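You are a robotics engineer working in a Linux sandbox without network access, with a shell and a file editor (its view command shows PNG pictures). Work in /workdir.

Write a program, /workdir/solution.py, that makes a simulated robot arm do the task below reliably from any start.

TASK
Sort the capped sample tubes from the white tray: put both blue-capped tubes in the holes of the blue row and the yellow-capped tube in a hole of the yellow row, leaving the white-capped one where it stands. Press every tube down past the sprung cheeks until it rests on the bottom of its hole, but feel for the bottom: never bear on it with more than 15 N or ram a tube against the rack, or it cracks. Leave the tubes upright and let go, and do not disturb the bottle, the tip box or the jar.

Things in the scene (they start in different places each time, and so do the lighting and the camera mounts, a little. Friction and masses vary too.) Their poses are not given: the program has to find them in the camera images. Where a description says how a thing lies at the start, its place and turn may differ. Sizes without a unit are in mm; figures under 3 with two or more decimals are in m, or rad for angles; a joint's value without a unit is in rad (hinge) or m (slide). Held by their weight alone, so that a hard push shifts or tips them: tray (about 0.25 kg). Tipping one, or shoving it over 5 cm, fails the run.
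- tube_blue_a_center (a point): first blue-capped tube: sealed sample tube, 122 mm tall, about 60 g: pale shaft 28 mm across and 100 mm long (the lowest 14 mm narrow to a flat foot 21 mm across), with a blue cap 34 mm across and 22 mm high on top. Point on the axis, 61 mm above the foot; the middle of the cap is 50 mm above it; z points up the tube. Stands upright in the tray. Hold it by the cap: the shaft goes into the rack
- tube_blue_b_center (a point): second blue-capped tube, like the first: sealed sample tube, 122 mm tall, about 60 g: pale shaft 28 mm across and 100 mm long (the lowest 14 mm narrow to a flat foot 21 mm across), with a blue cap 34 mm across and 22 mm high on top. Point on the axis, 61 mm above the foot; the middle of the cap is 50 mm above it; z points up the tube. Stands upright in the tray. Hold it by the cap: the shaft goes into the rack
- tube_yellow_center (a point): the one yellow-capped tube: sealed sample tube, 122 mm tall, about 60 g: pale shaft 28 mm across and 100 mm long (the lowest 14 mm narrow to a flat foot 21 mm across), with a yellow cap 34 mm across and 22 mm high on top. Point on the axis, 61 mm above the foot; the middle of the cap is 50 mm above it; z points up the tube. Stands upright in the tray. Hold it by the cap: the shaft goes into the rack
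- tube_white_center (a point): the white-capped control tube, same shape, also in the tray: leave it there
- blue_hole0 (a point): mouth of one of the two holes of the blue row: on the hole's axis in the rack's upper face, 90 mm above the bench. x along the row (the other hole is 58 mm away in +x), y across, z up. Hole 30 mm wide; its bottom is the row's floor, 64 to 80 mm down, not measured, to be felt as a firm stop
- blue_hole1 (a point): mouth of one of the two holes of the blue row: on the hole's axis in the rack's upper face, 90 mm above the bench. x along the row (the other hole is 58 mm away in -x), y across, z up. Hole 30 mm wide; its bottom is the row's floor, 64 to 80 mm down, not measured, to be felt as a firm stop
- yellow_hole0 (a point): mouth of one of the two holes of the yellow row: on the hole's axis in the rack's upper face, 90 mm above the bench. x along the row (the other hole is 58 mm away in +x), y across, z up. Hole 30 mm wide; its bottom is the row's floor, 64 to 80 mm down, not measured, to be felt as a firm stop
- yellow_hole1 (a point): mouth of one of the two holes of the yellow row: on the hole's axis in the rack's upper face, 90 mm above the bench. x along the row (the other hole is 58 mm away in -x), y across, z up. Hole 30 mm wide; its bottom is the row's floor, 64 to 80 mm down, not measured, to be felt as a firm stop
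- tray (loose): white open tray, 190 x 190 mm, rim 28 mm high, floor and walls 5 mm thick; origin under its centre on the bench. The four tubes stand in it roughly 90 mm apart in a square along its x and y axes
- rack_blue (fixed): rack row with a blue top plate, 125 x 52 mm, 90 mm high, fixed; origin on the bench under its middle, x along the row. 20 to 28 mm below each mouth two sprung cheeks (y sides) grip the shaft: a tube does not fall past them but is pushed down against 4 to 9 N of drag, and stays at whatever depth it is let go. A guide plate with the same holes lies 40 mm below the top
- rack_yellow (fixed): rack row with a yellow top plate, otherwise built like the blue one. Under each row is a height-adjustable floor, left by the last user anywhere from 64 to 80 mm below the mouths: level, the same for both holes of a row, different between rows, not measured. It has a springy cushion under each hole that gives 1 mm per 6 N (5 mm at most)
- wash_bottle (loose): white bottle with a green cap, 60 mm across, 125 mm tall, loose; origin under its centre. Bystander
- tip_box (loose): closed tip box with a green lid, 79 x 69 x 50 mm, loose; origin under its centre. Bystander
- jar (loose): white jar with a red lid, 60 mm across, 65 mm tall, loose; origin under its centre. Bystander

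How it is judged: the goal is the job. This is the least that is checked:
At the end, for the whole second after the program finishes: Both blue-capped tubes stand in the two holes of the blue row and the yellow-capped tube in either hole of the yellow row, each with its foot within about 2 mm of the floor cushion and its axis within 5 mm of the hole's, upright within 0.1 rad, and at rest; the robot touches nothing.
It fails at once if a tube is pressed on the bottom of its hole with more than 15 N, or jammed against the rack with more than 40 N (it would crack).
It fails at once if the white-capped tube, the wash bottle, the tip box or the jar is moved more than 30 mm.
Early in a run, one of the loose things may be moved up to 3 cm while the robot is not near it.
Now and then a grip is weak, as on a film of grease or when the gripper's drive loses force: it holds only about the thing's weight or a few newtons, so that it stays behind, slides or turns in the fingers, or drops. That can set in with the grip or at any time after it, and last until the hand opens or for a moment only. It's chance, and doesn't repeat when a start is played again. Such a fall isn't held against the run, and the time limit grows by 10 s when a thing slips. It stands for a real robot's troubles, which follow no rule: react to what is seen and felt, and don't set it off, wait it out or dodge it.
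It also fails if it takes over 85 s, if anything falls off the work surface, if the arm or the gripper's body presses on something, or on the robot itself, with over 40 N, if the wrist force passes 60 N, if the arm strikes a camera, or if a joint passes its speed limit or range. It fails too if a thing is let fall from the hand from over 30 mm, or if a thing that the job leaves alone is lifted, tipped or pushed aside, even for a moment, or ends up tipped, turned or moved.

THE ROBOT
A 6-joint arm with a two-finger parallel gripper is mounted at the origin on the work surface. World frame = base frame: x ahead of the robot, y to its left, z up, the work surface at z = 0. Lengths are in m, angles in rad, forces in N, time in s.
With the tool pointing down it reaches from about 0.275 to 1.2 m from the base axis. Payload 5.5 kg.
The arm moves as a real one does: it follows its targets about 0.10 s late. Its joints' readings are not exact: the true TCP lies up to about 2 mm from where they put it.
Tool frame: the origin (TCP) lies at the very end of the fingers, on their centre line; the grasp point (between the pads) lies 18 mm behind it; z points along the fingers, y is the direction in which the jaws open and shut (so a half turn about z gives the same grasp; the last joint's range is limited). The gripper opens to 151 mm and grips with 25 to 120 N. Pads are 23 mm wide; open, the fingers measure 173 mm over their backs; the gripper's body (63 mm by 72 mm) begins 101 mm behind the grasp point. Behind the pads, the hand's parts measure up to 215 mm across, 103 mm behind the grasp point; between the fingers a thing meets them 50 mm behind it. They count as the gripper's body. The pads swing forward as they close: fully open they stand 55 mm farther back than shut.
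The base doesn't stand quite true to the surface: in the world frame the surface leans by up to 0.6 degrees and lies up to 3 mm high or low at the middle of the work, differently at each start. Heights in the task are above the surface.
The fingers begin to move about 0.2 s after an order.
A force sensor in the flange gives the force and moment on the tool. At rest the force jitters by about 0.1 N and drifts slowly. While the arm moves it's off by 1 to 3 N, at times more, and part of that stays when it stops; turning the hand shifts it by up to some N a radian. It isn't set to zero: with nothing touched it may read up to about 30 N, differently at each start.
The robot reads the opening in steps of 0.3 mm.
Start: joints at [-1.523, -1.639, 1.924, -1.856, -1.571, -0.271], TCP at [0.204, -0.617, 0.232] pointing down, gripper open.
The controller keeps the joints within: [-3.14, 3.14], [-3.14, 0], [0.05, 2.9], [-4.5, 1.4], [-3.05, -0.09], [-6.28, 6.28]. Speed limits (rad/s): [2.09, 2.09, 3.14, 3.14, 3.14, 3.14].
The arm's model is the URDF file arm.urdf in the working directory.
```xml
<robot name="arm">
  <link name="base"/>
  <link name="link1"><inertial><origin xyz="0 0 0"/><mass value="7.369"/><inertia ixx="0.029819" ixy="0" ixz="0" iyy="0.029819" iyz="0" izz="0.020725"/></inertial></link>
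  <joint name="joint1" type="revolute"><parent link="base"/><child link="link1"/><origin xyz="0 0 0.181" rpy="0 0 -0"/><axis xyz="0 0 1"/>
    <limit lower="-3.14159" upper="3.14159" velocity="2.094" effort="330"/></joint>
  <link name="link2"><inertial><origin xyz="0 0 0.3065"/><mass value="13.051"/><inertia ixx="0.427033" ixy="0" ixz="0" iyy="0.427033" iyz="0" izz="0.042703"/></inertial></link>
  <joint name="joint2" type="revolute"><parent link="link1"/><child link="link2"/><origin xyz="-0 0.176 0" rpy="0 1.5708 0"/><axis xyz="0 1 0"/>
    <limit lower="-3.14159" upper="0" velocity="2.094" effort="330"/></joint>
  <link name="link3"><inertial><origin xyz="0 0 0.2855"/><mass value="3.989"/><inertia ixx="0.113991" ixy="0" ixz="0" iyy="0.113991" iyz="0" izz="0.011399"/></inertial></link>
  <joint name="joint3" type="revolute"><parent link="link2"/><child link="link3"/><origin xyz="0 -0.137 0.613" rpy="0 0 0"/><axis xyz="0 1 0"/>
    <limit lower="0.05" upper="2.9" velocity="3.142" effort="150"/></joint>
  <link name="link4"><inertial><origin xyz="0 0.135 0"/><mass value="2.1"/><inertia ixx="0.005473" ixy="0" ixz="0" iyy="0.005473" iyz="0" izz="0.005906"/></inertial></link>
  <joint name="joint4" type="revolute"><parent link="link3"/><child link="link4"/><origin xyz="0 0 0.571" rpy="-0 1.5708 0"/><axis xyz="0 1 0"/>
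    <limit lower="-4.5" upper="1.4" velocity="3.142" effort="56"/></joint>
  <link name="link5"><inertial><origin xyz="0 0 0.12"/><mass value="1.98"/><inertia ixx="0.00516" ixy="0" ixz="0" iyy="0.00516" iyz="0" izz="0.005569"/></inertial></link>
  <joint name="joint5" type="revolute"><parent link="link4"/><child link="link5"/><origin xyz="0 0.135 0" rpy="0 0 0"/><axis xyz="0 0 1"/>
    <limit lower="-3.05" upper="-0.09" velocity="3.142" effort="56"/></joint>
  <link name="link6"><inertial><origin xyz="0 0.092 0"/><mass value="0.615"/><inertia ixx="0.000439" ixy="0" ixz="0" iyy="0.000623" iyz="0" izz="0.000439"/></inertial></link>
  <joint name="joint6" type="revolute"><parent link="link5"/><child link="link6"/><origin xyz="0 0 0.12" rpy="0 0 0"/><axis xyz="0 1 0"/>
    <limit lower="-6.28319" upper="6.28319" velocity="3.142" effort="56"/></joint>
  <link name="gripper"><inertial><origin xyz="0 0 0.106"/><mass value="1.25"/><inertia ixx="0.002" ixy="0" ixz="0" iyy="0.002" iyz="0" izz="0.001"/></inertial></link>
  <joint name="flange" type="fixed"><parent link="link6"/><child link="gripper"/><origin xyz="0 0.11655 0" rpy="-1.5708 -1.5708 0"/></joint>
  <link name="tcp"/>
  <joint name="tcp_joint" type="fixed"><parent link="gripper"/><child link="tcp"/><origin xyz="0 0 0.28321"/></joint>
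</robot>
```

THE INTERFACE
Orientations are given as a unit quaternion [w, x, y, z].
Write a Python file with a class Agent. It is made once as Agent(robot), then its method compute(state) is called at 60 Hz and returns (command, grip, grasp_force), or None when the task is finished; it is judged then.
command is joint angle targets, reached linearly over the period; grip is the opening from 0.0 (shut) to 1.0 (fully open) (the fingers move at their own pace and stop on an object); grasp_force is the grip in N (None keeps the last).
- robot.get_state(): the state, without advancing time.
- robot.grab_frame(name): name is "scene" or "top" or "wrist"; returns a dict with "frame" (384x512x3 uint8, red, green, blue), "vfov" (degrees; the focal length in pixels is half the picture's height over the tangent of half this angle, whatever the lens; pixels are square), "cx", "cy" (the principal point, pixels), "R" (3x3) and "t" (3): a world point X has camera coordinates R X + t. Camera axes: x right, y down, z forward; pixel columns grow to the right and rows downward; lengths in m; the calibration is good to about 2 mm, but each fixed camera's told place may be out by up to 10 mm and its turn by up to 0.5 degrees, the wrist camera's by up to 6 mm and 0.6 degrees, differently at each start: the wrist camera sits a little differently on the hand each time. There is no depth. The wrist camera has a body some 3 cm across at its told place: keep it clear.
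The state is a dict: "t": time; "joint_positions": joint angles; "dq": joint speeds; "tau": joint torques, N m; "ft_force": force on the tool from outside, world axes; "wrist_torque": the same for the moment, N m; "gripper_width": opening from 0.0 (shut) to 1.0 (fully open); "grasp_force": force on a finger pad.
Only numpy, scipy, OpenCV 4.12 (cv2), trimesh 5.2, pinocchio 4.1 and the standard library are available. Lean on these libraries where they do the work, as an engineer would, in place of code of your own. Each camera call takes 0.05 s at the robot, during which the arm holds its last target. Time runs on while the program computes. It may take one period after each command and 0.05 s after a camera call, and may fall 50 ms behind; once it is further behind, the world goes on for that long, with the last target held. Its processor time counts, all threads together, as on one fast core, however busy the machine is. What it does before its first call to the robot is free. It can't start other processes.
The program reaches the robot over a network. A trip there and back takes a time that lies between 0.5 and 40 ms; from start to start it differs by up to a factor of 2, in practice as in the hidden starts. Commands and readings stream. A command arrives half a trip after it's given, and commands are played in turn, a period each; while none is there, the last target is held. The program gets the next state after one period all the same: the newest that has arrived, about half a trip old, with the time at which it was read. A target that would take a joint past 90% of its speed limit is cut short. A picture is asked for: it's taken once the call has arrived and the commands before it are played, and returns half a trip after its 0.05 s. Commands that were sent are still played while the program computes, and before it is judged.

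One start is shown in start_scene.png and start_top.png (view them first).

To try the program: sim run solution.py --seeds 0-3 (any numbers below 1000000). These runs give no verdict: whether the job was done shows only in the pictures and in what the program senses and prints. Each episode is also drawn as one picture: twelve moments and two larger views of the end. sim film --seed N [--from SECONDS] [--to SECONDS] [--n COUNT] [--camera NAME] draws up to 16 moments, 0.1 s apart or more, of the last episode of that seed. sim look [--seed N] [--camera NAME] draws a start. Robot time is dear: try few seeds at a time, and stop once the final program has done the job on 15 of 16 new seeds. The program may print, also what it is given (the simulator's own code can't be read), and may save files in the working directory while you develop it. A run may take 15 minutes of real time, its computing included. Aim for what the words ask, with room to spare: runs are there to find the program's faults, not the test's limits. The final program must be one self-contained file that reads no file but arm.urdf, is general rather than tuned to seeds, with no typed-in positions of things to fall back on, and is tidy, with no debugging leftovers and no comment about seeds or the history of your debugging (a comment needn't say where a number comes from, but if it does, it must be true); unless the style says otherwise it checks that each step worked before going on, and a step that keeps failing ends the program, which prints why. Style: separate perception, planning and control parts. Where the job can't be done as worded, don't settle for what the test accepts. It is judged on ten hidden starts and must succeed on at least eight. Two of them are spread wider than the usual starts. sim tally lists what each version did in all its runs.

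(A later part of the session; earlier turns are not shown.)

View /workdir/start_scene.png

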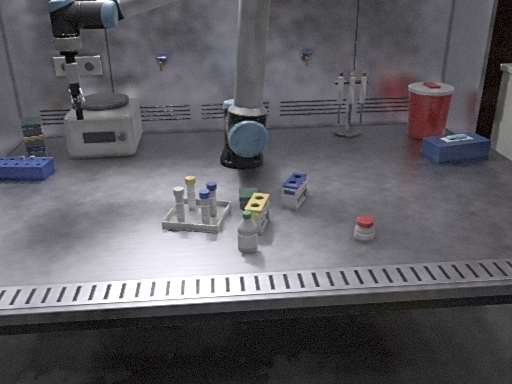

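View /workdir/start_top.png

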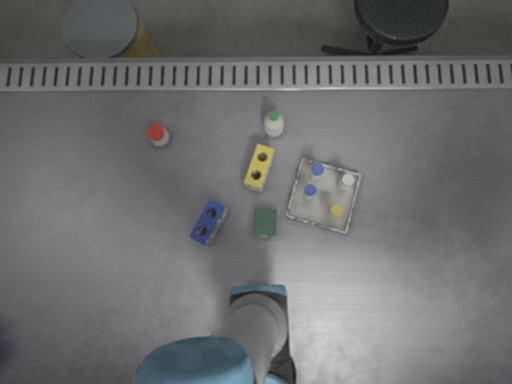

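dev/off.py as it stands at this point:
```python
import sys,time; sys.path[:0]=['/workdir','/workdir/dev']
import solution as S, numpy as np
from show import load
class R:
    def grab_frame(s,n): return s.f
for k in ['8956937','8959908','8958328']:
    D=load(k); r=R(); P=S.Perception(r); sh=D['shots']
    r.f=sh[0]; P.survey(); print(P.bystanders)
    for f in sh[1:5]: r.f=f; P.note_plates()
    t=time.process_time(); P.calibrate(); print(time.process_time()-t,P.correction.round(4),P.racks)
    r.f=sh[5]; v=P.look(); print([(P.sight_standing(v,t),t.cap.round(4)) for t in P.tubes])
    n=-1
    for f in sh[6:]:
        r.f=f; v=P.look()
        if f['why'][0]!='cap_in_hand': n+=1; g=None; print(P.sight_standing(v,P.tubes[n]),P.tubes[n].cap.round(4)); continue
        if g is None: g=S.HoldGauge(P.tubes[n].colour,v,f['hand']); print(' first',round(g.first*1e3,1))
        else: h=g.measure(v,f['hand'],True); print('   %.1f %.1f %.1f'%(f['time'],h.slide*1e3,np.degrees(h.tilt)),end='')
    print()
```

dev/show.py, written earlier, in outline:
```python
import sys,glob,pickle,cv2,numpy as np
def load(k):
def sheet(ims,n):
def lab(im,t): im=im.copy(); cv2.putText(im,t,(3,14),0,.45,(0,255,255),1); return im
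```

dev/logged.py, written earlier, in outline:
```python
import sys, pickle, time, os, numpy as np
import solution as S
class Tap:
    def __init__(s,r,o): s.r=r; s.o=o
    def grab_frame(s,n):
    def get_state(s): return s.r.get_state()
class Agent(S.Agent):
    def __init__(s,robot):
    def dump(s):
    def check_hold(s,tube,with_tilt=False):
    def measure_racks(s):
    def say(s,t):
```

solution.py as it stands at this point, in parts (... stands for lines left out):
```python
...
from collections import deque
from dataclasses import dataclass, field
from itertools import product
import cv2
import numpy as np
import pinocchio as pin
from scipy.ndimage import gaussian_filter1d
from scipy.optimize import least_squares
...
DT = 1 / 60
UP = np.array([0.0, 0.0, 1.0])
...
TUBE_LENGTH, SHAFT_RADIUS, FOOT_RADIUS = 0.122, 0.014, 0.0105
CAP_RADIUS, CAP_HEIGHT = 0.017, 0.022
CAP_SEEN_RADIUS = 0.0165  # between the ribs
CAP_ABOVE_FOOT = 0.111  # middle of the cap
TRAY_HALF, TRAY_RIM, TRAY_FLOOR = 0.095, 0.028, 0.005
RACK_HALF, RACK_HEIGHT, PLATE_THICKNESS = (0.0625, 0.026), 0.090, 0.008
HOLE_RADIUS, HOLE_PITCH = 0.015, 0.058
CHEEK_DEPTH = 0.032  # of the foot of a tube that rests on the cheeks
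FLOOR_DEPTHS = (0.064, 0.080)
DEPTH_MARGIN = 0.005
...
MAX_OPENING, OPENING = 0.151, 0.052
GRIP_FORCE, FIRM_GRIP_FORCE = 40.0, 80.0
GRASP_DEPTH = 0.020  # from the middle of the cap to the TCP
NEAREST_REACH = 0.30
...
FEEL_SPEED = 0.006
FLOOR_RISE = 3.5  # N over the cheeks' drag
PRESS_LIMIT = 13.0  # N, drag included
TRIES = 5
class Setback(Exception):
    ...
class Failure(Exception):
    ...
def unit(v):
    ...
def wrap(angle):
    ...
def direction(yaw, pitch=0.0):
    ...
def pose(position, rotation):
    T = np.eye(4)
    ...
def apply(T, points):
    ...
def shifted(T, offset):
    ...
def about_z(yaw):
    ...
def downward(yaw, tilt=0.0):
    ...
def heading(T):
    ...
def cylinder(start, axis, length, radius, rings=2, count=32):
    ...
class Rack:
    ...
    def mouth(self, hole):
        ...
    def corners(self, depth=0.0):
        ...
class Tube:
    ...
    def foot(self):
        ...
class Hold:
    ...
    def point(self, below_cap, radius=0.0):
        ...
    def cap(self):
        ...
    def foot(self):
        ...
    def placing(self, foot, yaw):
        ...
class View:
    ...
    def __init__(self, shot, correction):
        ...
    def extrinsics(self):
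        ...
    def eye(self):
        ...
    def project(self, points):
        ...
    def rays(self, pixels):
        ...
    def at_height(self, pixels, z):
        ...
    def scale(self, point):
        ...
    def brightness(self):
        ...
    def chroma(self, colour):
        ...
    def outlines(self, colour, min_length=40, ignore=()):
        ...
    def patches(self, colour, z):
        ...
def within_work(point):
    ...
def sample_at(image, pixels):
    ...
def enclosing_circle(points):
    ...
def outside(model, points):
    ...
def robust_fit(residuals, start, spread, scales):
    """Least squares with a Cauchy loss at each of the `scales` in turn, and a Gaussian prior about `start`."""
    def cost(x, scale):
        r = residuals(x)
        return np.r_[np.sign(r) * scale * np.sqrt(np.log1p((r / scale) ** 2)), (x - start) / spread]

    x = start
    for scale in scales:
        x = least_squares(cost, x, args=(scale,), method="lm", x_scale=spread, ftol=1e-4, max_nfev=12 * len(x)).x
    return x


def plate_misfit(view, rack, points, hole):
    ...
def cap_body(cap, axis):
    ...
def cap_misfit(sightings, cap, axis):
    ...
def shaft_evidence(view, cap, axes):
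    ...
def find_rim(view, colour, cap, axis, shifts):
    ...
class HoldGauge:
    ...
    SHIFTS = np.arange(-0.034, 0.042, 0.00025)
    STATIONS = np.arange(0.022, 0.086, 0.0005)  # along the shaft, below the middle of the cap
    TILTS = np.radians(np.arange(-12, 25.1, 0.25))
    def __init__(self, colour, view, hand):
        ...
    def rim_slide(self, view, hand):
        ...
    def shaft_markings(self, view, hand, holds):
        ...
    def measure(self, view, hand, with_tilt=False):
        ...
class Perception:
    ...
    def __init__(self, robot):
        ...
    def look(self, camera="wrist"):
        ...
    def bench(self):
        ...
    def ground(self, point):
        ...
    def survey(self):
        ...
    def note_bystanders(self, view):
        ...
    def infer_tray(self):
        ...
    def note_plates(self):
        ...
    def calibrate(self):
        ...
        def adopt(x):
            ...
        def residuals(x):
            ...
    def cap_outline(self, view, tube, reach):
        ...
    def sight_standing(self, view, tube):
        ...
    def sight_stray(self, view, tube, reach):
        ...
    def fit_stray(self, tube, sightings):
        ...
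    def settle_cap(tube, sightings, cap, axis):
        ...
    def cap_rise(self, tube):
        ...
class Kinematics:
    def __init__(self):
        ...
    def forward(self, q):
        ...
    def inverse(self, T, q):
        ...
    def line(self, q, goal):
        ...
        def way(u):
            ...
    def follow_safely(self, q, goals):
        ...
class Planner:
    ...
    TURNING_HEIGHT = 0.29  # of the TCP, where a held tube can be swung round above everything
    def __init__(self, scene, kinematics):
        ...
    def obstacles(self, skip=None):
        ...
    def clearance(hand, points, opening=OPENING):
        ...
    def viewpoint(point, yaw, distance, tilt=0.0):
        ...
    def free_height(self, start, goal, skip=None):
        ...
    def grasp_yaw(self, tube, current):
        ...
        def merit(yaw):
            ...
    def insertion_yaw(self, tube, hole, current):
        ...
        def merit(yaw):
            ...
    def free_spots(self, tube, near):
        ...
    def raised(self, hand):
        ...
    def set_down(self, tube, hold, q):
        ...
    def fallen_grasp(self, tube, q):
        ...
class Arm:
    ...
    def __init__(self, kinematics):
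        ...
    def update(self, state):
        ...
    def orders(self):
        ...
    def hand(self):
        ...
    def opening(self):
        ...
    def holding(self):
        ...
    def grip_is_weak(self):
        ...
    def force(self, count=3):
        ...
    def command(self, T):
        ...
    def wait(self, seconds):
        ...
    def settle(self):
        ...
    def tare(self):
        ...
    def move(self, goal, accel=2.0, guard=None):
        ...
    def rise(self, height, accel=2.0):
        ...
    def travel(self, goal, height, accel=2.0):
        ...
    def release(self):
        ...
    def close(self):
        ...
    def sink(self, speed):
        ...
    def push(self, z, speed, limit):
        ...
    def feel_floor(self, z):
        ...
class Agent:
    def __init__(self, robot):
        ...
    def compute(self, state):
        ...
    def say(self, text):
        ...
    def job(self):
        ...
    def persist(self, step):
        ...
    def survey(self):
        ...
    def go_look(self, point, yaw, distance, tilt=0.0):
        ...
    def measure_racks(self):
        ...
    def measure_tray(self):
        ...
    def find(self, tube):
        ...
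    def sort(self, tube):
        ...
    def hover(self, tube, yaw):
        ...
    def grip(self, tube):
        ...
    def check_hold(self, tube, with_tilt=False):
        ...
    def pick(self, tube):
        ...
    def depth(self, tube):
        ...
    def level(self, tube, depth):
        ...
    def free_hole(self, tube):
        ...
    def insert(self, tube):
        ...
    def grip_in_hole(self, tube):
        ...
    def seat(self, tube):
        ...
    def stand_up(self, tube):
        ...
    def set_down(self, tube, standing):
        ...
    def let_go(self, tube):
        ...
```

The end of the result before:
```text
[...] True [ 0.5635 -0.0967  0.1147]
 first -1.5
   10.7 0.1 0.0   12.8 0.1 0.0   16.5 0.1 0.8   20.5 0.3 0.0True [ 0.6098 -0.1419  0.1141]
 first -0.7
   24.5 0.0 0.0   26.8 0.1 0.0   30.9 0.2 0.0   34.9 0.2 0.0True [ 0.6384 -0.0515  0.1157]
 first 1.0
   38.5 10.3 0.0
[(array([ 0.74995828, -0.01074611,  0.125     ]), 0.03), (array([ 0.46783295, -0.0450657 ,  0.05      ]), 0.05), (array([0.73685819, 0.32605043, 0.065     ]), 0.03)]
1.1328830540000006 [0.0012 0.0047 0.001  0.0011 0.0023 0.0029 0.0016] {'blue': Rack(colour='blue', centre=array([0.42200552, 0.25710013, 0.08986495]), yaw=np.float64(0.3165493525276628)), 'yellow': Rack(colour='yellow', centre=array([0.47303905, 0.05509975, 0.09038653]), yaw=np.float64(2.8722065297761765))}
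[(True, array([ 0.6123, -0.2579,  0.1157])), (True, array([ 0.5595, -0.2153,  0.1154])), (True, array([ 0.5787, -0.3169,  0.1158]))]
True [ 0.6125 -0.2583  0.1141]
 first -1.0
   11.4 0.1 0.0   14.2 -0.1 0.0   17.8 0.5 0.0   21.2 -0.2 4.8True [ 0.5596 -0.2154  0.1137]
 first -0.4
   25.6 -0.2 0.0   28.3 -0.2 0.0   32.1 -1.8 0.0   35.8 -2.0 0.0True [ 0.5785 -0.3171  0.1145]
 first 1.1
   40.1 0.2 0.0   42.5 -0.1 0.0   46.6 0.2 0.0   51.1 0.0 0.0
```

```bash
cd /workdir; sed -i 's/args=(scale,), method="lm", x_scale=spread, ftol=1e-4, max_nfev=12 \* len(x))/args=(scale,), x_scale=spread, ftol=1e-3, max_nfev=12)/' solution.py; python dev/off.py | grep -A1 Rack | cut -c1-330; sim run dev/logged.py --seeds 1-4
```

```text
2.8958502999999998 [ 0.001   0.0024 -0.0009 -0.0043 -0.0002 -0.0094  0.011 ] {'blue': Rack(colour='blue', centre=array([0.60189113, 0.2069547 , 0.09295359]), yaw=np.float64(0.15222988685537886)), 'yellow': Rack(colour='yellow', centre=array([0.43629049, 0.14649713, 0.09521919]), yaw=np.float64(0.018480815285317993))}
[(True, array([ 0.4501, -0.311 ,  0.1197])), (True, array([ 0.4232, -0.2085,  0.1194])), (True, array([ 0.4964, -0.2665,  0.1198]))]
--
3.5754911160000002 [-0.0038  0.0032  0.0005  0.0012 -0.0007 -0.0078  0.0015] {'blue': Rack(colour='blue', centre=array([0.63923516, 0.07804287, 0.08869364]), yaw=np.float64(2.941791009450557)), 'yellow': Rack(colour='yellow', centre=array([0.47070006, 0.13662488, 0.09152253]), yaw=np.float64(0.2277401257559402))}
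[(True, array([ 0.5637, -0.0965,  0.1157])), (True, array([ 0.6098, -0.1412,  0.1158])), (True, array([ 0.6384, -0.0516,  0.1163]))]
--
3.0195787529999993 [0.0012 0.0047 0.001  0.0012 0.0023 0.0028 0.0014] {'blue': Rack(colour='blue', centre=array([0.42200601, 0.25710325, 0.08987543]), yaw=np.float64(0.316493253616412)), 'yellow': Rack(colour='yellow', centre=array([0.47303902, 0.05510158, 0.09038947]), yaw=np.float64(2.8721472415700835))}
[(True, array([ 0.6123, -0.2579,  0.1157])), (True, array([ 0.5595, -0.2153,  0.1154])), (True, array([ 0.5787, -0.3169,  0.1158]))]
seed 1: ran (56.55 s, 0.39 s of it while the program computed)
  peaks (forces smoothed over 0.04 s; joint_speed as a share of its limit): {'wrist_N': 8.46, 'joint_speed': 0.76}
  printed:
      6.2 s:    cal [-4.6  3.6 -1.   1.2  1.5 -7.4  2.8] [[638.9, 78.1, 87.8], [470.4, 136.6, 90.8]] by 3
    log /workdir/dev/logs/1799219482482.pkl
     12.4 s:    hold first -0.5 slide 0.3 tilt -0.017 pad 40
     22.6 s: blue tube seated 71.8 mm down, pressed with 8.8 N 1.5
     38.1 s: blue tube seated 72.0 mm down, pressed with 8.3 N 1.6
     55.2 s: yellow tube seated 80.9 mm down, pressed with 8.9 N -0.0
     55.2 s: all three tubes are seated
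seed 2: ran (56.74 s, 0.53 s of it while the program computed)
  peaks (forces smoothed over 0.04 s; joint_speed as a share of its limit): {'wrist_N': 8.48, 'joint_speed': 0.74}
  printed:
      6.1 s:    cal [ 1.5  4.6  1.1  1.8  1.6 -0.3 -9.5] [[422.1, 257.1, 90.6], [473.0, 55.1, 91.3]] by 3
    log /workdir/dev/logs/1799219478406.pkl
     22.7 s: blue tube seated 68.0 mm down, pressed with 8.7 N 0.5
     38.8 s: blue tube seated 69.4 mm down, pressed with 8.3 N 0.4
     55.4 s: yellow tube seated 72.3 mm down, pressed with 8.3 N -1.0
     55.4 s: all three tubes are seated
seed 3: ran (57.01 s, 0.51 s of it while the program computed)
  peaks (forces smoothed over 0.04 s; joint_speed as a share of its limit): {'wrist_N': 9.68, 'joint_speed': 0.75}
  printed:
      6.3 s:    cal [-0.1 -0.3 -3.  -3.4 -0.9 -6.3 -5.5] [[563.2, 176.6, 87.4], [438.1, 383.9, 88.2]] by 3
    log /workdir/dev/logs/1799219478261.pkl
     13.4 s:    hold first -2.6 slide 6.0 tilt 0.000 pad 81
     13.4 s: blue tube has slid 6 mm and turned 0.00 rad
     19.2 s:    hold first -2.6 slide 6.7 tilt 0.000 pad 82
     22.7 s:    hold first -2.6 slide 6.4 tilt 0.000 pad 82
     23.8 s: blue tube seated 65.8 mm down, pressed with 10.2 N 2.5
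     39.0 s: blue tube seated 66.2 mm down, pressed with 8.6 N 2.1
     55.6 s: yellow tube seated 69.8 mm down, pressed with 9.3 N -0.8
     55.6 s: all three tubes are seated
seed 4: ran (56.33 s, 0.53 s of it while the program computed)
  peaks (forces smoothed over 0.04 s; joint_speed as a share of its limit): {'wrist_N': 8.53, 'joint_speed': 0.77}
  printed:
      6.8 s:    cal [-0.8 -1.2  4.   1.3  2.1 -8.8  2.1] [[418.4, 327.4, 91.5], [508.4, 200.6, 92.7]] by 3
    log /workdir/dev/logs/1799219480640.pkl
     14.0 s:    hold first -0.6 slide 3.7 tilt 0.000 pad 81
     14.0 s: blue tube has slid 4 mm and turned 0.00 rad
     19.3 s:    hold first -0.6 slide 4.1 tilt 0.000 pad 82
     22.1 s:    hold first -0.6 slide 4.3 tilt 0.000 pad 82
     23.2 s: blue tube seated 65.5 mm down, pressed with 9.3 N 1.8
     38.9 s: blue tube seated 67.4 mm down, pressed with 8.6 N 2.2
     55.0 s: yellow tube seated 74.1 mm down, pressed with 8.2 N 0.3
     55.0 s: all three tubes are seated
seed 1 drawn, picture: /workdir/pics/film_9_1.png
seed 2 drawn, picture: /workdir/pics/film_9_2.png
seed 3 drawn, picture: /workdir/pics/film_9_3.png
seed 4 drawn, picture: /workdir/pics/film_9_4.png
4 run
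```

View /workdir/pics/film_9_3.png

```bash
cd /workdir; python - <<'E'
import sys; sys.path.insert(0,'dev')
from show import *
for k,t0,t1 in [('9478261',10,14),('9480640',10.5,14.5)]:
    L=np.array(load(k)['log']); L=L[(L[:,0]>t0)&(L[:,0]<t1)]; last=-9
    print(k)
    for r in L:
        if abs(r[-1]-last)>1.5: print('  %.2f xyz %s w %.4f f %.1f'%(r[0],r[1:4].round(3),r[-2],r[-1])); last=r[-1]
E
python dev/show.py 9478261 plot 13.4 24 ; cat > dev/inject.py <<'E'
import sys; sys.path[:0]=['/workdir','/workdir/dev']
import logged, solution as S, numpy as np
class Agent(logged.Agent):
    """Dev only: lets the tube go once, part of the way to the rack."""
    done=False; t0=None
    def insert(s,tube):
        if not s.done and tube is s.scene.tubes[WHICH]: s.t0=s.arm.state['t']+DELAY; s.done=True
        yield from super().insert(tube)
    def compute(s,st):
        r=super().compute(st)
        if r and s.t0 and 0<st['t']-s.t0<LONG: r=(r[0],WIDTH/.151,r[2])
        return r
E
(cat dev/inject.py; echo "WHICH=0;DELAY=1.1;LONG=.3;WIDTH=.04") > dev/inj_a.py; sim run dev/inj_a.py --seeds 5-7
```

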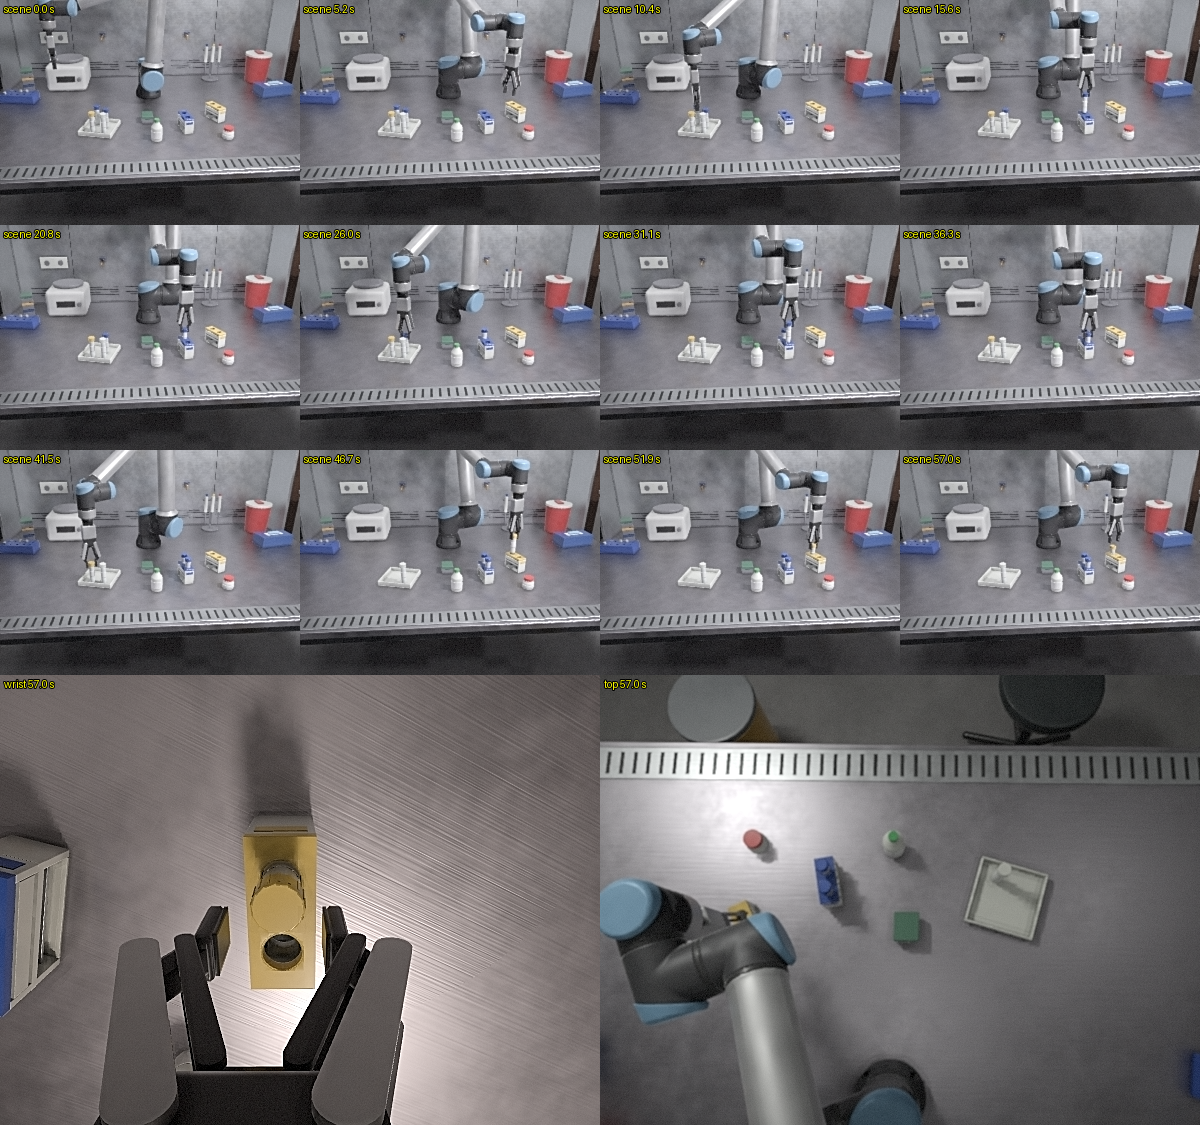

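```text
9478261
  10.01 xyz [ 0.477 -0.334  0.092] w 0.0318 f 39.9
  13.00 xyz [0.535 0.171 0.244] w 0.0323 f 31.8
  13.02 xyz [0.535 0.171 0.243] w 0.0328 f 16.9
  13.03 xyz [0.535 0.171 0.242] w 0.0333 f 9.1
  13.05 xyz [0.535 0.171 0.241] w 0.0336 f 7.1
  13.08 xyz [0.535 0.171 0.237] w 0.0336 f 5.4
  13.13 xyz [0.535 0.171 0.229] w 0.0298 f 79.8
  13.15 xyz [0.535 0.171 0.226] w 0.0295 f 81.4
9480640
  10.52 xyz [ 0.549 -0.142  0.098] w 0.0320 f 40.0
  12.11 xyz [ 0.549 -0.141  0.251] w 0.0326 f 21.1
  12.12 xyz [ 0.549 -0.141  0.251] w 0.0331 f 12.9
  12.14 xyz [ 0.549 -0.14   0.251] w 0.0333 f 9.4
  12.16 xyz [ 0.548 -0.14   0.251] w 0.0336 f 7.9
  12.28 xyz [ 0.544 -0.127  0.251] w 0.0336 f 6.3
  12.29 xyz [ 0.543 -0.124  0.251] w 0.0300 f 85.1
  12.31 xyz [ 0.542 -0.121  0.251] w 0.0300 f 81.3
seed 5: ran (38.9 s, 0.67 s of it while the program computed)
  peaks (forces smoothed over 0.04 s; joint_speed as a share of its limit): {'wrist_N': 4.88, 'joint_speed': 0.79}
  printed:
      5.7 s:    cal [ 1.7 -3.2  1.3  5.8  0.2  1.1 -7.8] [[543.2, 267.1, 90.7], [584.8, 12.3, 91.0]] by 3
    log /workdir/dev/logs/1799219655697.pkl
     12.4 s: blue tube: it has left the fingers
     24.6 s: found the blue tube fallen over
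     24.6 s: blue tube: there is no room to take hold of the fallen tube
     27.8 s: found the blue tube fallen over
     27.8 s: blue tube: there is no room to take hold of the fallen tube
     31.0 s: found the blue tube fallen over
     31.0 s: blue tube: there is no room to take hold of the fallen tube
     34.2 s: found the blue tube fallen over
     34.2 s: blue tube: there is no room to take hold of the fallen tube
     37.5 s: found the blue tube fallen over
     37.5 s: blue tube: there is no room to take hold of the fallen tube
     37.5 s: giving up: the blue tube could not be seated: there is no room to take hold of the fallen tube
seed 6: ran (86.73 s, 0.8 s of it while the program computed)
  peaks (forces smoothed over 0.04 s; joint_speed as a share of its limit): {'wrist_N': 9.83, 'joint_speed': 0.79}
  printed:
      6.5 s:    cal [ 1.9 -0.7 -3.1 -6.9 -1.4 -7.9  3.1] [[476.7, 132.7, 92.8], [521.4, 312.5, 93.7]] by 3
    log /workdir/dev/logs/1799219656240.pkl
     14.2 s: blue tube: it has left the fingers
     18.4 s: found the blue tube fallen over
     36.9 s: blue tube: the fingers hold the cap too high or too low
     51.9 s: blue tube seated 72.3 mm down, pressed with 10.3 N 3.0
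     57.9 s:    hold first -2.9 slide 4.9 tilt 0.000 pad 81
     57.9 s: blue tube has slid 5 mm and turned 0.00 rad
     63.7 s:    hold first -2.9 slide 5.1 tilt 0.000 pad 82
     68.6 s:    hold first -2.9 slide 5.2 tilt 0.000 pad 82
     69.6 s: blue tube seated 74.2 mm down, pressed with 8.6 N 2.8
     85.4 s: yellow tube seated 65.5 mm down, pressed with 8.5 N -1.1
     85.4 s: all three tubes are seated
seed 7: ran (29.72 s, 0.4 s of it while the program computed)
  peaks (forces smoothed over 0.04 s; joint_speed as a share of its limit): {'wrist_N': 4.92, 'joint_speed': 0.72}
  printed:
      5.9 s:    cal [-2.7 -0.  -1.  -5.2  5.1 -9.4  7.1] [[570.7, 58.0, 91.2], [503.3, 214.3, 93.4]] by 3
    log /workdir/dev/logs/1799219656222.pkl
     12.5 s: blue tube: it has left the fingers
     15.8 s: blue tube: the fingers closed to 0 mm, not on a cap
     18.8 s: blue tube: the fingers closed to 0 mm, not on a cap
     21.8 s: blue tube: the fingers closed to 0 mm, not on a cap
     24.8 s: blue tube: the fingers closed to 0 mm, not on a cap
     27.9 s: blue tube: the fingers closed to 0 mm, not on a cap
     28.4 s: giving up: the blue tube could not be seated: the fingers closed to 0 mm, not on a cap
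seed 5 drawn, picture: /workdir/pics/film_12_5.png
seed 6 drawn, picture: /workdir/pics/film_12_6.png
seed 7 drawn, picture: /workdir/pics/film_12_7.png
3 run
```

```bash
cd /workdir; python dev/show.py 9655697 all 12 25; cp m.png m5.png; python dev/show.py 9656240 all 14 39; cp m.png m6.png;  python dev/show.py 9656222 all 12 19; cp m.png m7.png
```

View /workdir/m5.png

View /workdir/m6.png

View /workdir/pics/film_12_7.png

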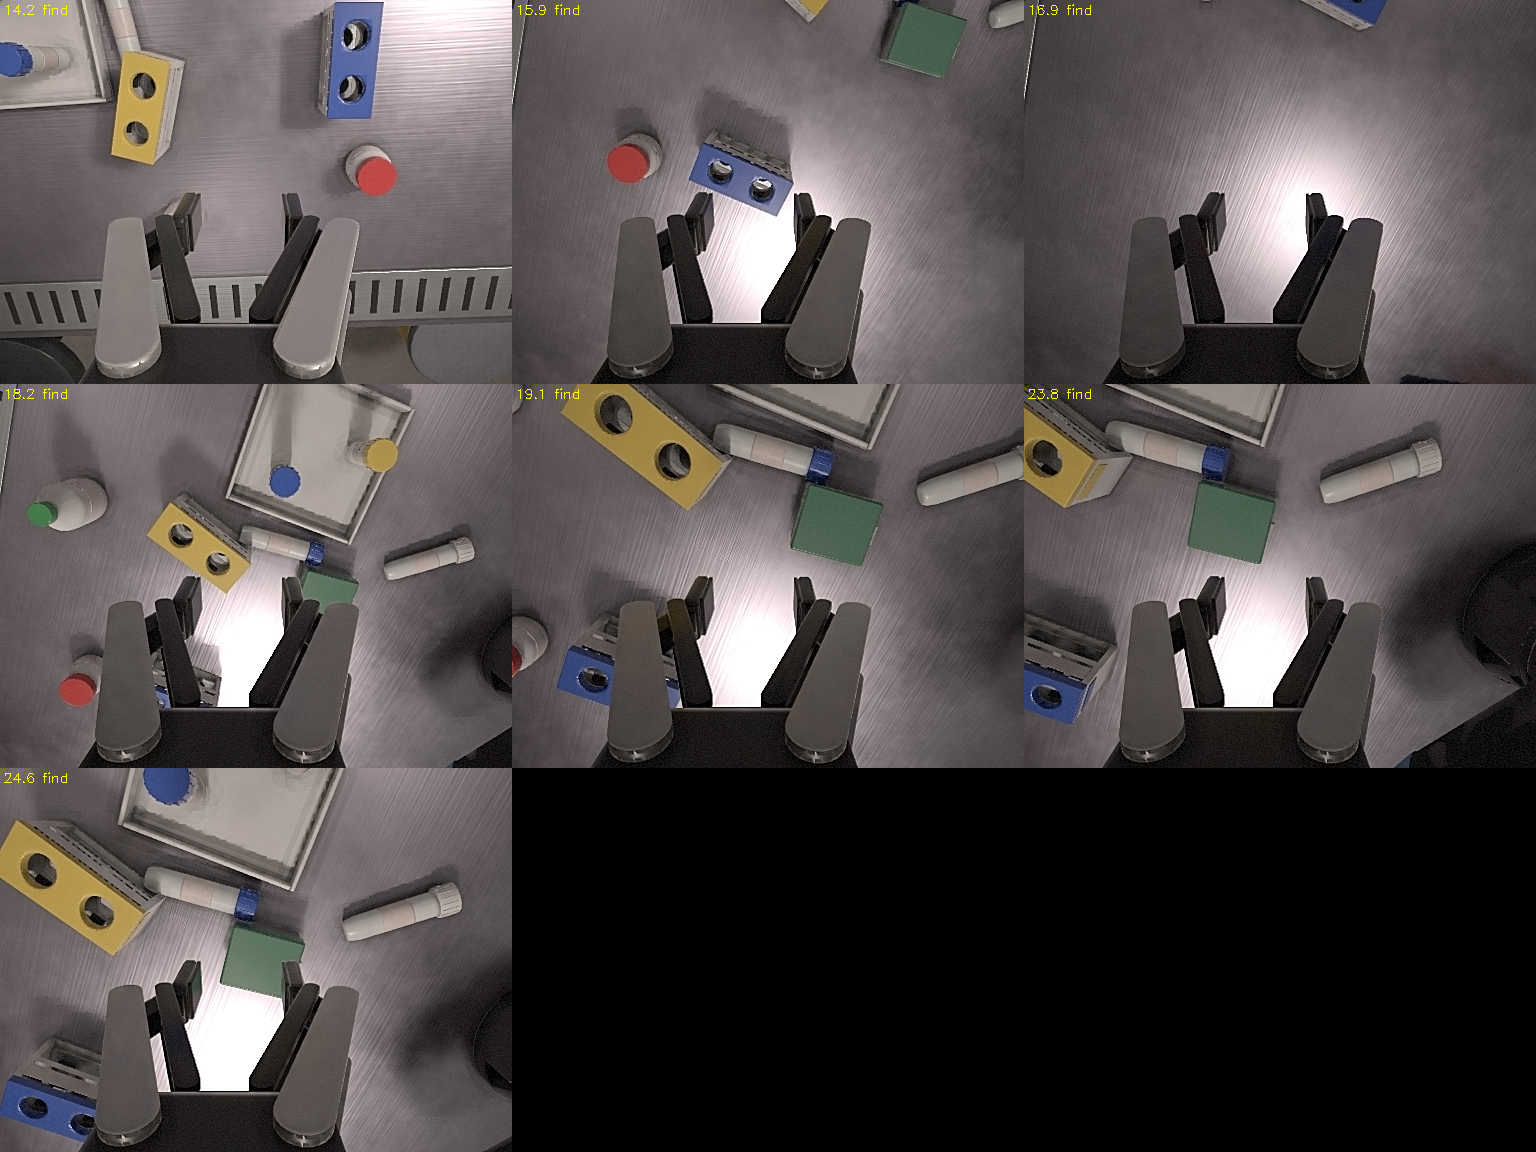

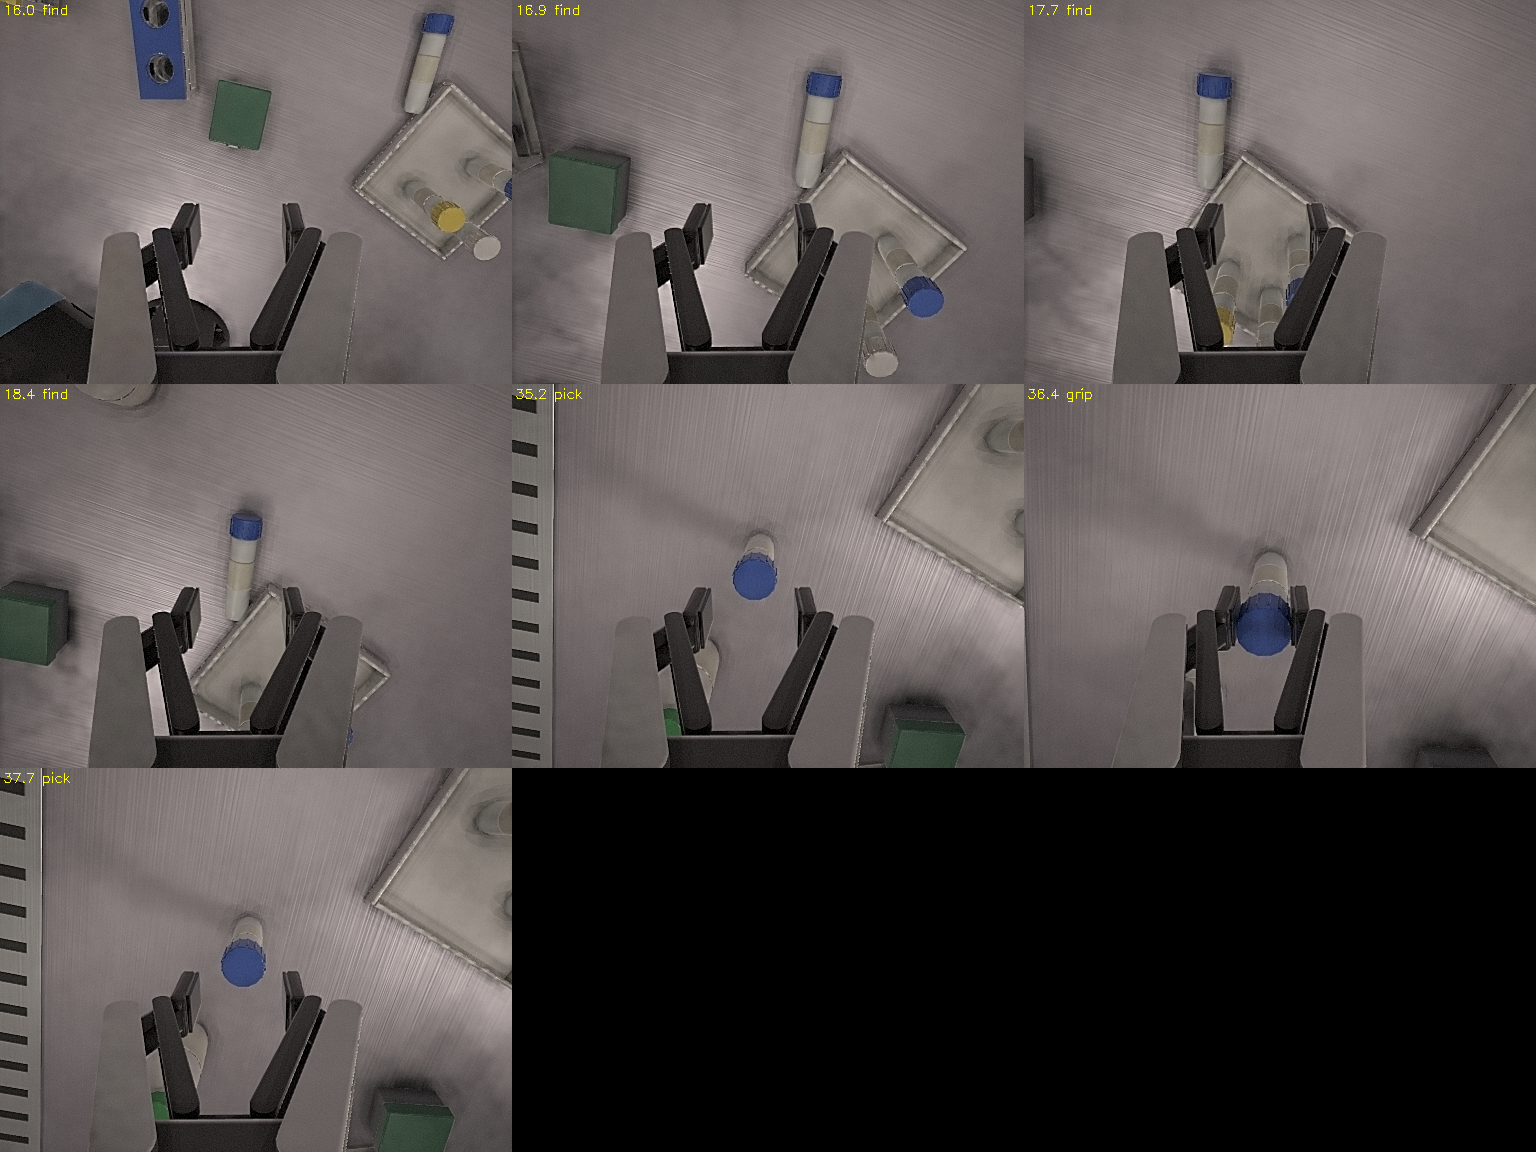

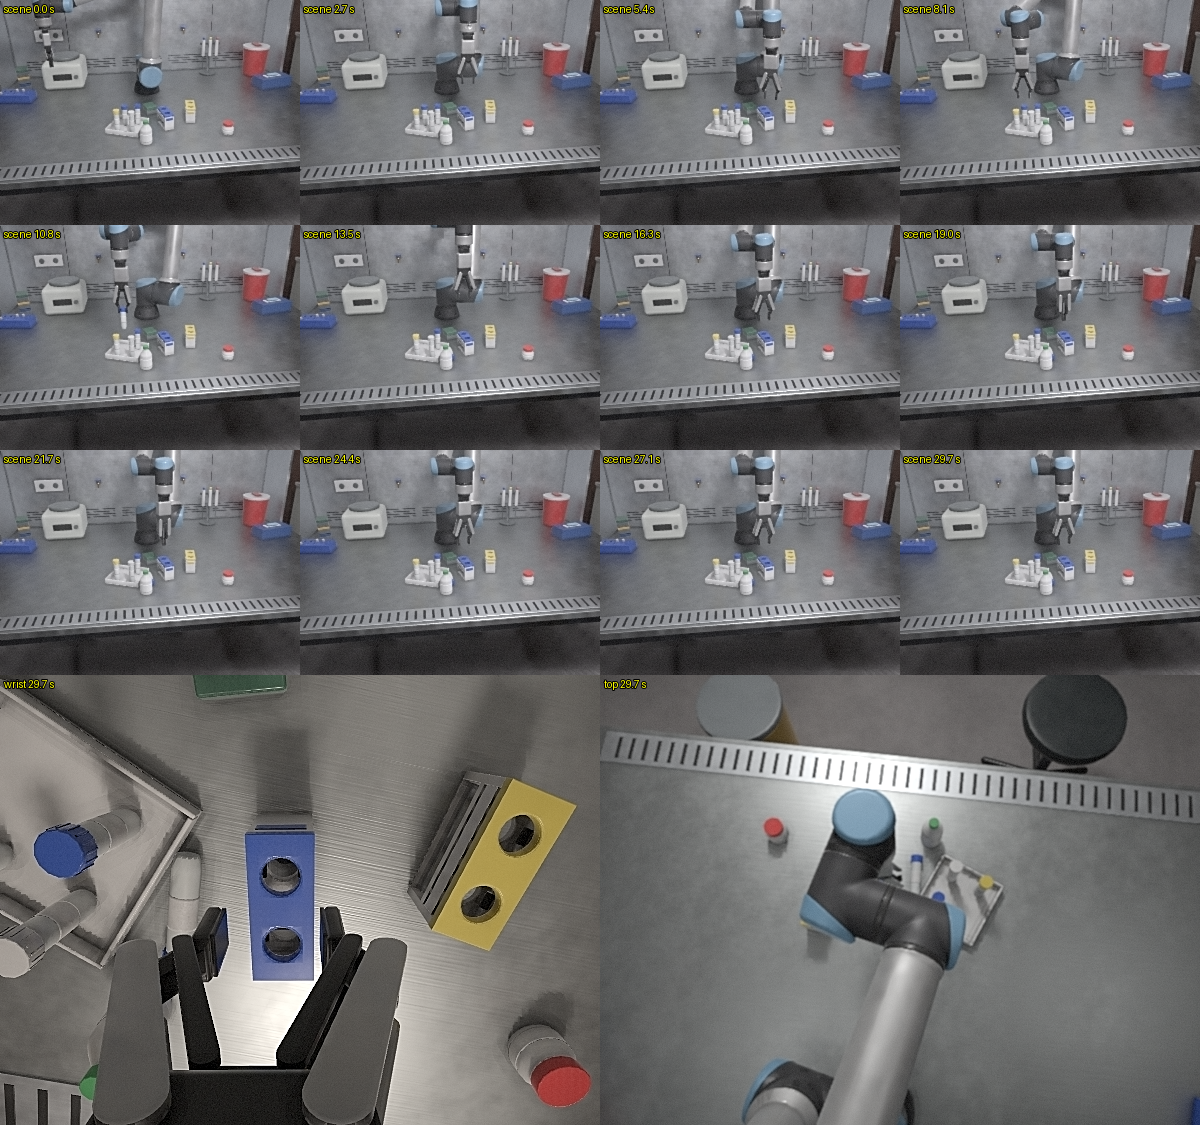

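```bash
cd /workdir; cat > dev/tl.py <<'E'
import sys; sys.path.insert(0,'/workdir/dev')
from show import *
L=np.array(load(sys.argv[1])['log']); t0,t1=map(float,sys.argv[2:4]); L=L[(L[:,0]>t0)&(L[:,0]<t1)]
for r in L[::20]: print('%.1f'%r[0],(r[4:7]*1e3).round(0),(r[7:10]-L[0,7:10]).round(1),'w %.0f'%(r[-2]*1e3))
E
python dev/tl.py 9656240 12 53
cat > dev/rims.py <<'E'
import sys,glob; sys.path[:0]=['/workdir','/workdir/dev']
import solution as S, numpy as np, pickle, cv2
out=[]
for fn in sorted(glob.glob('dev/logs/*.pkl')):
    D=pickle.load(open(fn,'rb')); row=[]
    for f in D['shots']:
        if f['why'][0] in('grip','check_hold','cap_in_hand') and f['w']>.025:
            v=S.View(f,f['corr']); c=S.apply(f['hand'],S.Hold().cap); p=v.project(c).astype(int)
            col='blue' if v.chroma('blue')[0][p[1]+12,p[0]]>0 else 'yellow'
            r=S.find_rim(v,col,c,-f['hand'][:3,2],S.HoldGauge.SHIFTS); row.append('None' if r is None else '%.1f'%(-r*1e3))
    print(fn[-11:-4],*row)
E
python dev/rims.py
```

```text
12.0 [ 491. -272.  218.] [0. 0. 0.] w 32
12.3 [ 491. -271.  252.] [1.1 0.7 1.3] w 32
12.7 [ 483. -196.  252.] [-0.1 -1.9  0.5] w 32
13.0 [464. -12. 252.] [-0.2  0.6 -1.3] w 40
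13.3 [450. 113. 252.] [ 1.2  4.  -1.1] w 0
13.7 [449. 123. 241.] [0.9 2.7 1.8] w 0
14.0 [449. 123. 214.] [ 0.5  3.4 -1.3] w -0
14.3 [449. 123. 241.] [ 1.   3.4 -2.4] w 0
14.7 [449. 123. 293.] [1.4 2.5 3. ] w 0
15.0 [449. 123. 293.] [1.  3.3 0.1] w 24
15.3 [439.  93. 298.] [2.3 6.6 0. ] w 52
15.7 [405.   1. 313.] [ 0.3 -0.6  0.9] w 52
16.1 [406.  -0. 312.] [ 1.2  3.5 -0.1] w 52
16.4 [486. -96. 231.] [0.6 4.  2. ] w 52
16.7 [ 524. -141.  193.] [ 2.8  1.2 -1.8] w 52
17.1 [ 529. -155.  193.] [0.2 5.2 0.4] w 52
17.5 [ 566. -258.  193.] [ 1.9 -0.5 -1.2] w 52
17.9 [ 569. -253.  193.] [ 0.4  3.4 -0.1] w 52
18.2 [ 604. -185.  193.] [3.7 6.2 0.6] w 52
18.6 [ 604. -185.  193.] [0.7 3.  0.4] w 52
19.0 [ 604. -185.  198.] [ 0.4  3.1 -0.3] w 52
19.3 [ 604. -184.  211.] [-0.1  2.4 -0.9] w 52
19.6 [ 605. -183.  233.] [ 1.4 -0.7  0.6] w 52
20.0 [ 606. -182.  258.] [ 4.4 -3.3 -0.8] w 52
20.3 [ 606. -181.  279.] [ 7.2 -3.8 -0.9] w 52
20.6 [ 607. -181.  290.] [ 8.3 -1.4 -1.5] w 52
21.0 [ 607. -181.  293.] [ 9.  -0.9 -1.3] w 52
21.3 [ 607. -181.  257.] [ 9.2 -0.6  0.5] w 52
21.6 [ 607. -181.  112.] [ 8.3 -2.2 -0.5] w 52
22.0 [ 607. -181.   45.] [ 8.9  0.1 -3.8] w 52
22.3 [ 607. -181.   45.] [ 8.8 -1.  -1. ] w 52
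22.6 [ 607. -181.   38.] [ 8.8 -1.  -1.5] w 52
23.0 [ 607. -181.   28.] [ 8.9 -1.  -1.7] w 52
23.3 [ 607. -181.   18.] [ 9.1 -1.4 -1.4] w 52
23.6 [ 607. -181.   13.] [ 9.1 -1.7 -1. ] w 52
24.0 [ 607. -181.   10.] [ 9.  -1.4 -1.5] w 52
24.3 [ 607. -181.   10.] [ 9.2 -1.5 -1.2] w 42
24.6 [ 607. -181.   18.] [ 9.5 -0.9 -2.7] w 31
25.0 [ 607. -181.  139.] [10.5 -1.5 -4.4] w 31
25.3 [ 607. -181.  275.] [ 9.7 -0.9  1.3] w 31
25.6 [ 607. -181.  293.] [ 9.2 -1.1 -1.9] w 31
26.0 [ 607. -181.  293.] [ 9.3 -1.3 -2.1] w 31
26.3 [ 609. -180.  293.] [ 9.2 -1.6 -1.9] w 31
26.6 [ 613. -180.  293.] [ 8.5 -1.8 -1.4] w 31
27.0 [ 618. -179.  293.] [ 7.6 -3.3 -1.7] w 31
27.3 [ 625. -178.  293.] [ 3.4 -4.9  0.3] w 31
27.6 [ 633. -177.  293.] [ 0.9 -1.8  0.4] w 31
28.0 [ 641. -176.  293.] [-0.4  1.   1.6] w 31
28.3 [ 649. -175.  293.] [2.4 4.8 3.1] w 31
28.6 [ 655. -174.  293.] [4.2 5.7 2.2] w 31
29.0 [ 660. -173.  293.] [5.7 7.2 2.7] w 31
29.3 [ 663. -173.  293.] [7.1 5.8 4.5] w 31
29.6 [ 664. -173.  293.] [8.5 5.8 4.1] w 31
30.0 [ 664. -173.  293.] [8.3 5.9 5. ] w 31
30.3 [ 664. -173.  220.] [7.8 5.9 8.5] w 31
30.6 [ 664. -173.  141.] [7.6 5.4 2. ] w 31
31.0 [ 664. -173.  140.] [8.5 5.9 4.8] w 31
31.3 [ 664. -173.  133.] [8.4 6.  4.9] w 31
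31.6 [ 664. -173.  120.] [7.5 5.5 4.7] w 31
32.0 [ 664. -173.  116.] [7.9 5.7 4.7] w 31
32.3 [ 664. -173.  113.] [8.  5.5 4.9] w 31
32.6 [ 664. -173.  109.] [8.2 6.  5. ] w 31
33.0 [ 664. -173.  107.] [ 8.1  5.7 13.5] w 31
33.3 [ 664. -173.  107.] [8.2 5.8 5.1] w 50
33.6 [ 671. -204.  122.] [7.7 6.1 4.7] w 52
34.0 [ 672. -208.  149.] [8.7 5.8 2.6] w 52
34.3 [ 671. -206.  164.] [9.  4.4 2.2] w 52
34.6 [ 667. -188.  164.] [8.1 5.3 4.7] w 52
35.0 [ 666. -181.  164.] [ 7.6  9.7 -0. ] w 52
35.4 [ 666. -181.  161.] [8.4 5.9 0.4] w 52
35.7 [ 666. -180.  106.] [ 8.1  5.8 -0.8] w 52
36.0 [ 666. -179.   94.] [8.1 6.2 0.1] w 52
36.4 [ 666. -179.   94.] [8.1 6.3 3.2] w 32
36.8 [ 666. -179.   94.] [8.2 6.  3.1] w 32
37.1 [ 666. -179.  122.] [ 7.7  5.9 -2.9] w 52
37.4 [ 666. -179.  163.] [ 8.3  5.6 -2.8] w 52
37.8 [ 666. -179.  163.] [ 8.1  6.  -0.2] w 52
38.1 [ 666. -175.  145.] [8.1 6.4 0.9] w 52
38.5 [ 666. -175.   95.] [ 8.   6.3 -0.6] w 52
38.8 [ 666. -175.   93.] [8.5 6.  0.5] w 51
39.2 [ 666. -175.   94.] [8.  6.3 3.7] w 32
39.5 [ 666. -175.  101.] [ 8.2  6.  -0.2] w 32
39.9 [ 666. -175.  137.] [ 8.7  6.3 -3.4] w 32
40.3 [ 666. -175.  213.] [8.1 5.8 2.9] w 32
40.6 [ 657. -164.  214.] [9.5 5.4 0.3] w 32
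40.9 [600. -85. 214.] [10.1  3.  -0.3] w 32
41.3 [515.  33. 214.] [11.5  1.7 -0.8] w 32
41.6 [458. 111. 214.] [10.5  2.1 -0.7] w 32
41.9 [449. 123. 214.] [10.  -0.  -0.7] w 32
42.3 [449. 123. 214.] [10.7 -0.5 -0.3] w 32
42.7 [449. 123. 201.] [11.2 -0.5  0. ] w 32
43.0 [449. 123. 188.] [10.2 -0.3 -0.2] w 32
43.3 [449. 123. 185.] [10.9 -0.5  0.1] w 32
43.7 [449. 123. 182.] [10.8 -0.5 -0.2] w 32
44.0 [449. 123. 179.] [10.9 -0.4  0.3] w 32
44.3 [449. 123. 174.] [10.  -1.2  0. ] w 32
44.7 [449. 123. 169.] [10.4 -1.8  0.4] w 32
45.0 [449. 123. 164.] [10.  -2.1  0.4] w 32
45.3 [449. 123. 156.] [10.4 -2.8  1.4] w 32
45.7 [449. 122. 148.] [10.2 -1.6  4.4] w 32
46.0 [449. 122. 140.] [ 9.9 -0.5  4.8] w 32
46.4 [449. 122. 137.] [10.1 -1.3  2.4] w 32
46.7 [449. 122. 131.] [ 9.7 -0.7  4.6] w 32
47.0 [449. 122. 128.] [ 9.7 -1.5  3.6] w 32
47.4 [449. 122. 126.] [ 9.9 -1.1  3.2] w 32
47.7 [449. 122. 124.] [10.2 -1.4  3.4] w 32
48.0 [449. 122. 122.] [10.  -1.3  3.9] w 32
48.4 [449. 122. 120.] [ 9.7 -0.8  3.5] w 32
48.7 [449. 122. 118.] [ 9.5 -0.8  3.9] w 32
49.0 [449. 122. 116.] [ 9.7 -0.7  3.7] w 32
49.4 [449. 122. 114.] [ 9.9 -0.8  3. ] w 32
49.7 [449. 122. 112.] [ 9.2 -0.8  5.6] w 32
50.0 [449. 122. 111.] [ 8.2 -0.4  9.7] w 32
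50.4 [449. 122. 112.] [10.6 -0.8  2.8] w 32
50.7 [449. 122. 112.] [10.8 -0.7  3. ] w 32
51.1 [449. 122. 112.] [10.6 -0.6  2.8] w 32
51.4 [449. 122. 135.] [10.6  0.  -2.4] w 52
51.8 [449. 122. 162.] [11.3 -0.3  1. ] w 52
52.2 [450. 101. 162.] [11.1  2.4  0.2] w 52
52.5 [456. -78. 165.] [10.3  1.4 -2.2] w 52
52.8 [ 463. -284.  168.] [ 9.4 -4.7  1.9] w 52
8843707 -2.0 -1.9 -2.1 -1.9
8956937 -1.9 -1.9 -2.1 -1.8 -1.8 -1.4 -1.6 -1.6 -3.4 -3.2 -0.4 -0.4 -0.4 -0.4 -0.4
8958328 -0.9 -0.8 -1.0 -0.4 -0.6 -0.4 -0.6 -0.6 -2.2 -2.4 1.1 1.2 1.1 1.3 1.1
8959908 -1.4 -1.3 -1.4 -1.2 -1.2 -0.7 -0.7 -0.5 -0.5 -0.5 1.0 11.3
9478261 -2.6 -2.6 3.4 4.2 3.8 -1.9 -1.6 -1.4 -1.1 -1.5 0.9 0.8 0.7 0.9 0.7
9478406 0.5 0.5 0.4 0.9 1.0 0.1 0.2 0.6 0.6 0.5 1.4 1.5 1.4 1.5 1.3
9480640 -0.6 -0.5 3.2 3.5 3.7 -1.5 -1.4 -1.4 -1.2 -1.0 0.9 1.0 1.1 1.0 1.3
9482482 -0.5 -0.5 -0.4 -0.3 -0.3 -1.0 -1.0 -1.1 -1.0 -1.0 0.8 1.0 0.9 1.0 1.3
9655697 0.6 0.5
9656222 -0.4 -0.5
9656240 -2.4 -2.5 -18.9 -2.8 -2.6 -2.8 -2.5 -2.4 -2.9 -2.9 2.0 2.2 2.3 0.2 0.2 0.4 0.3 0.5
```

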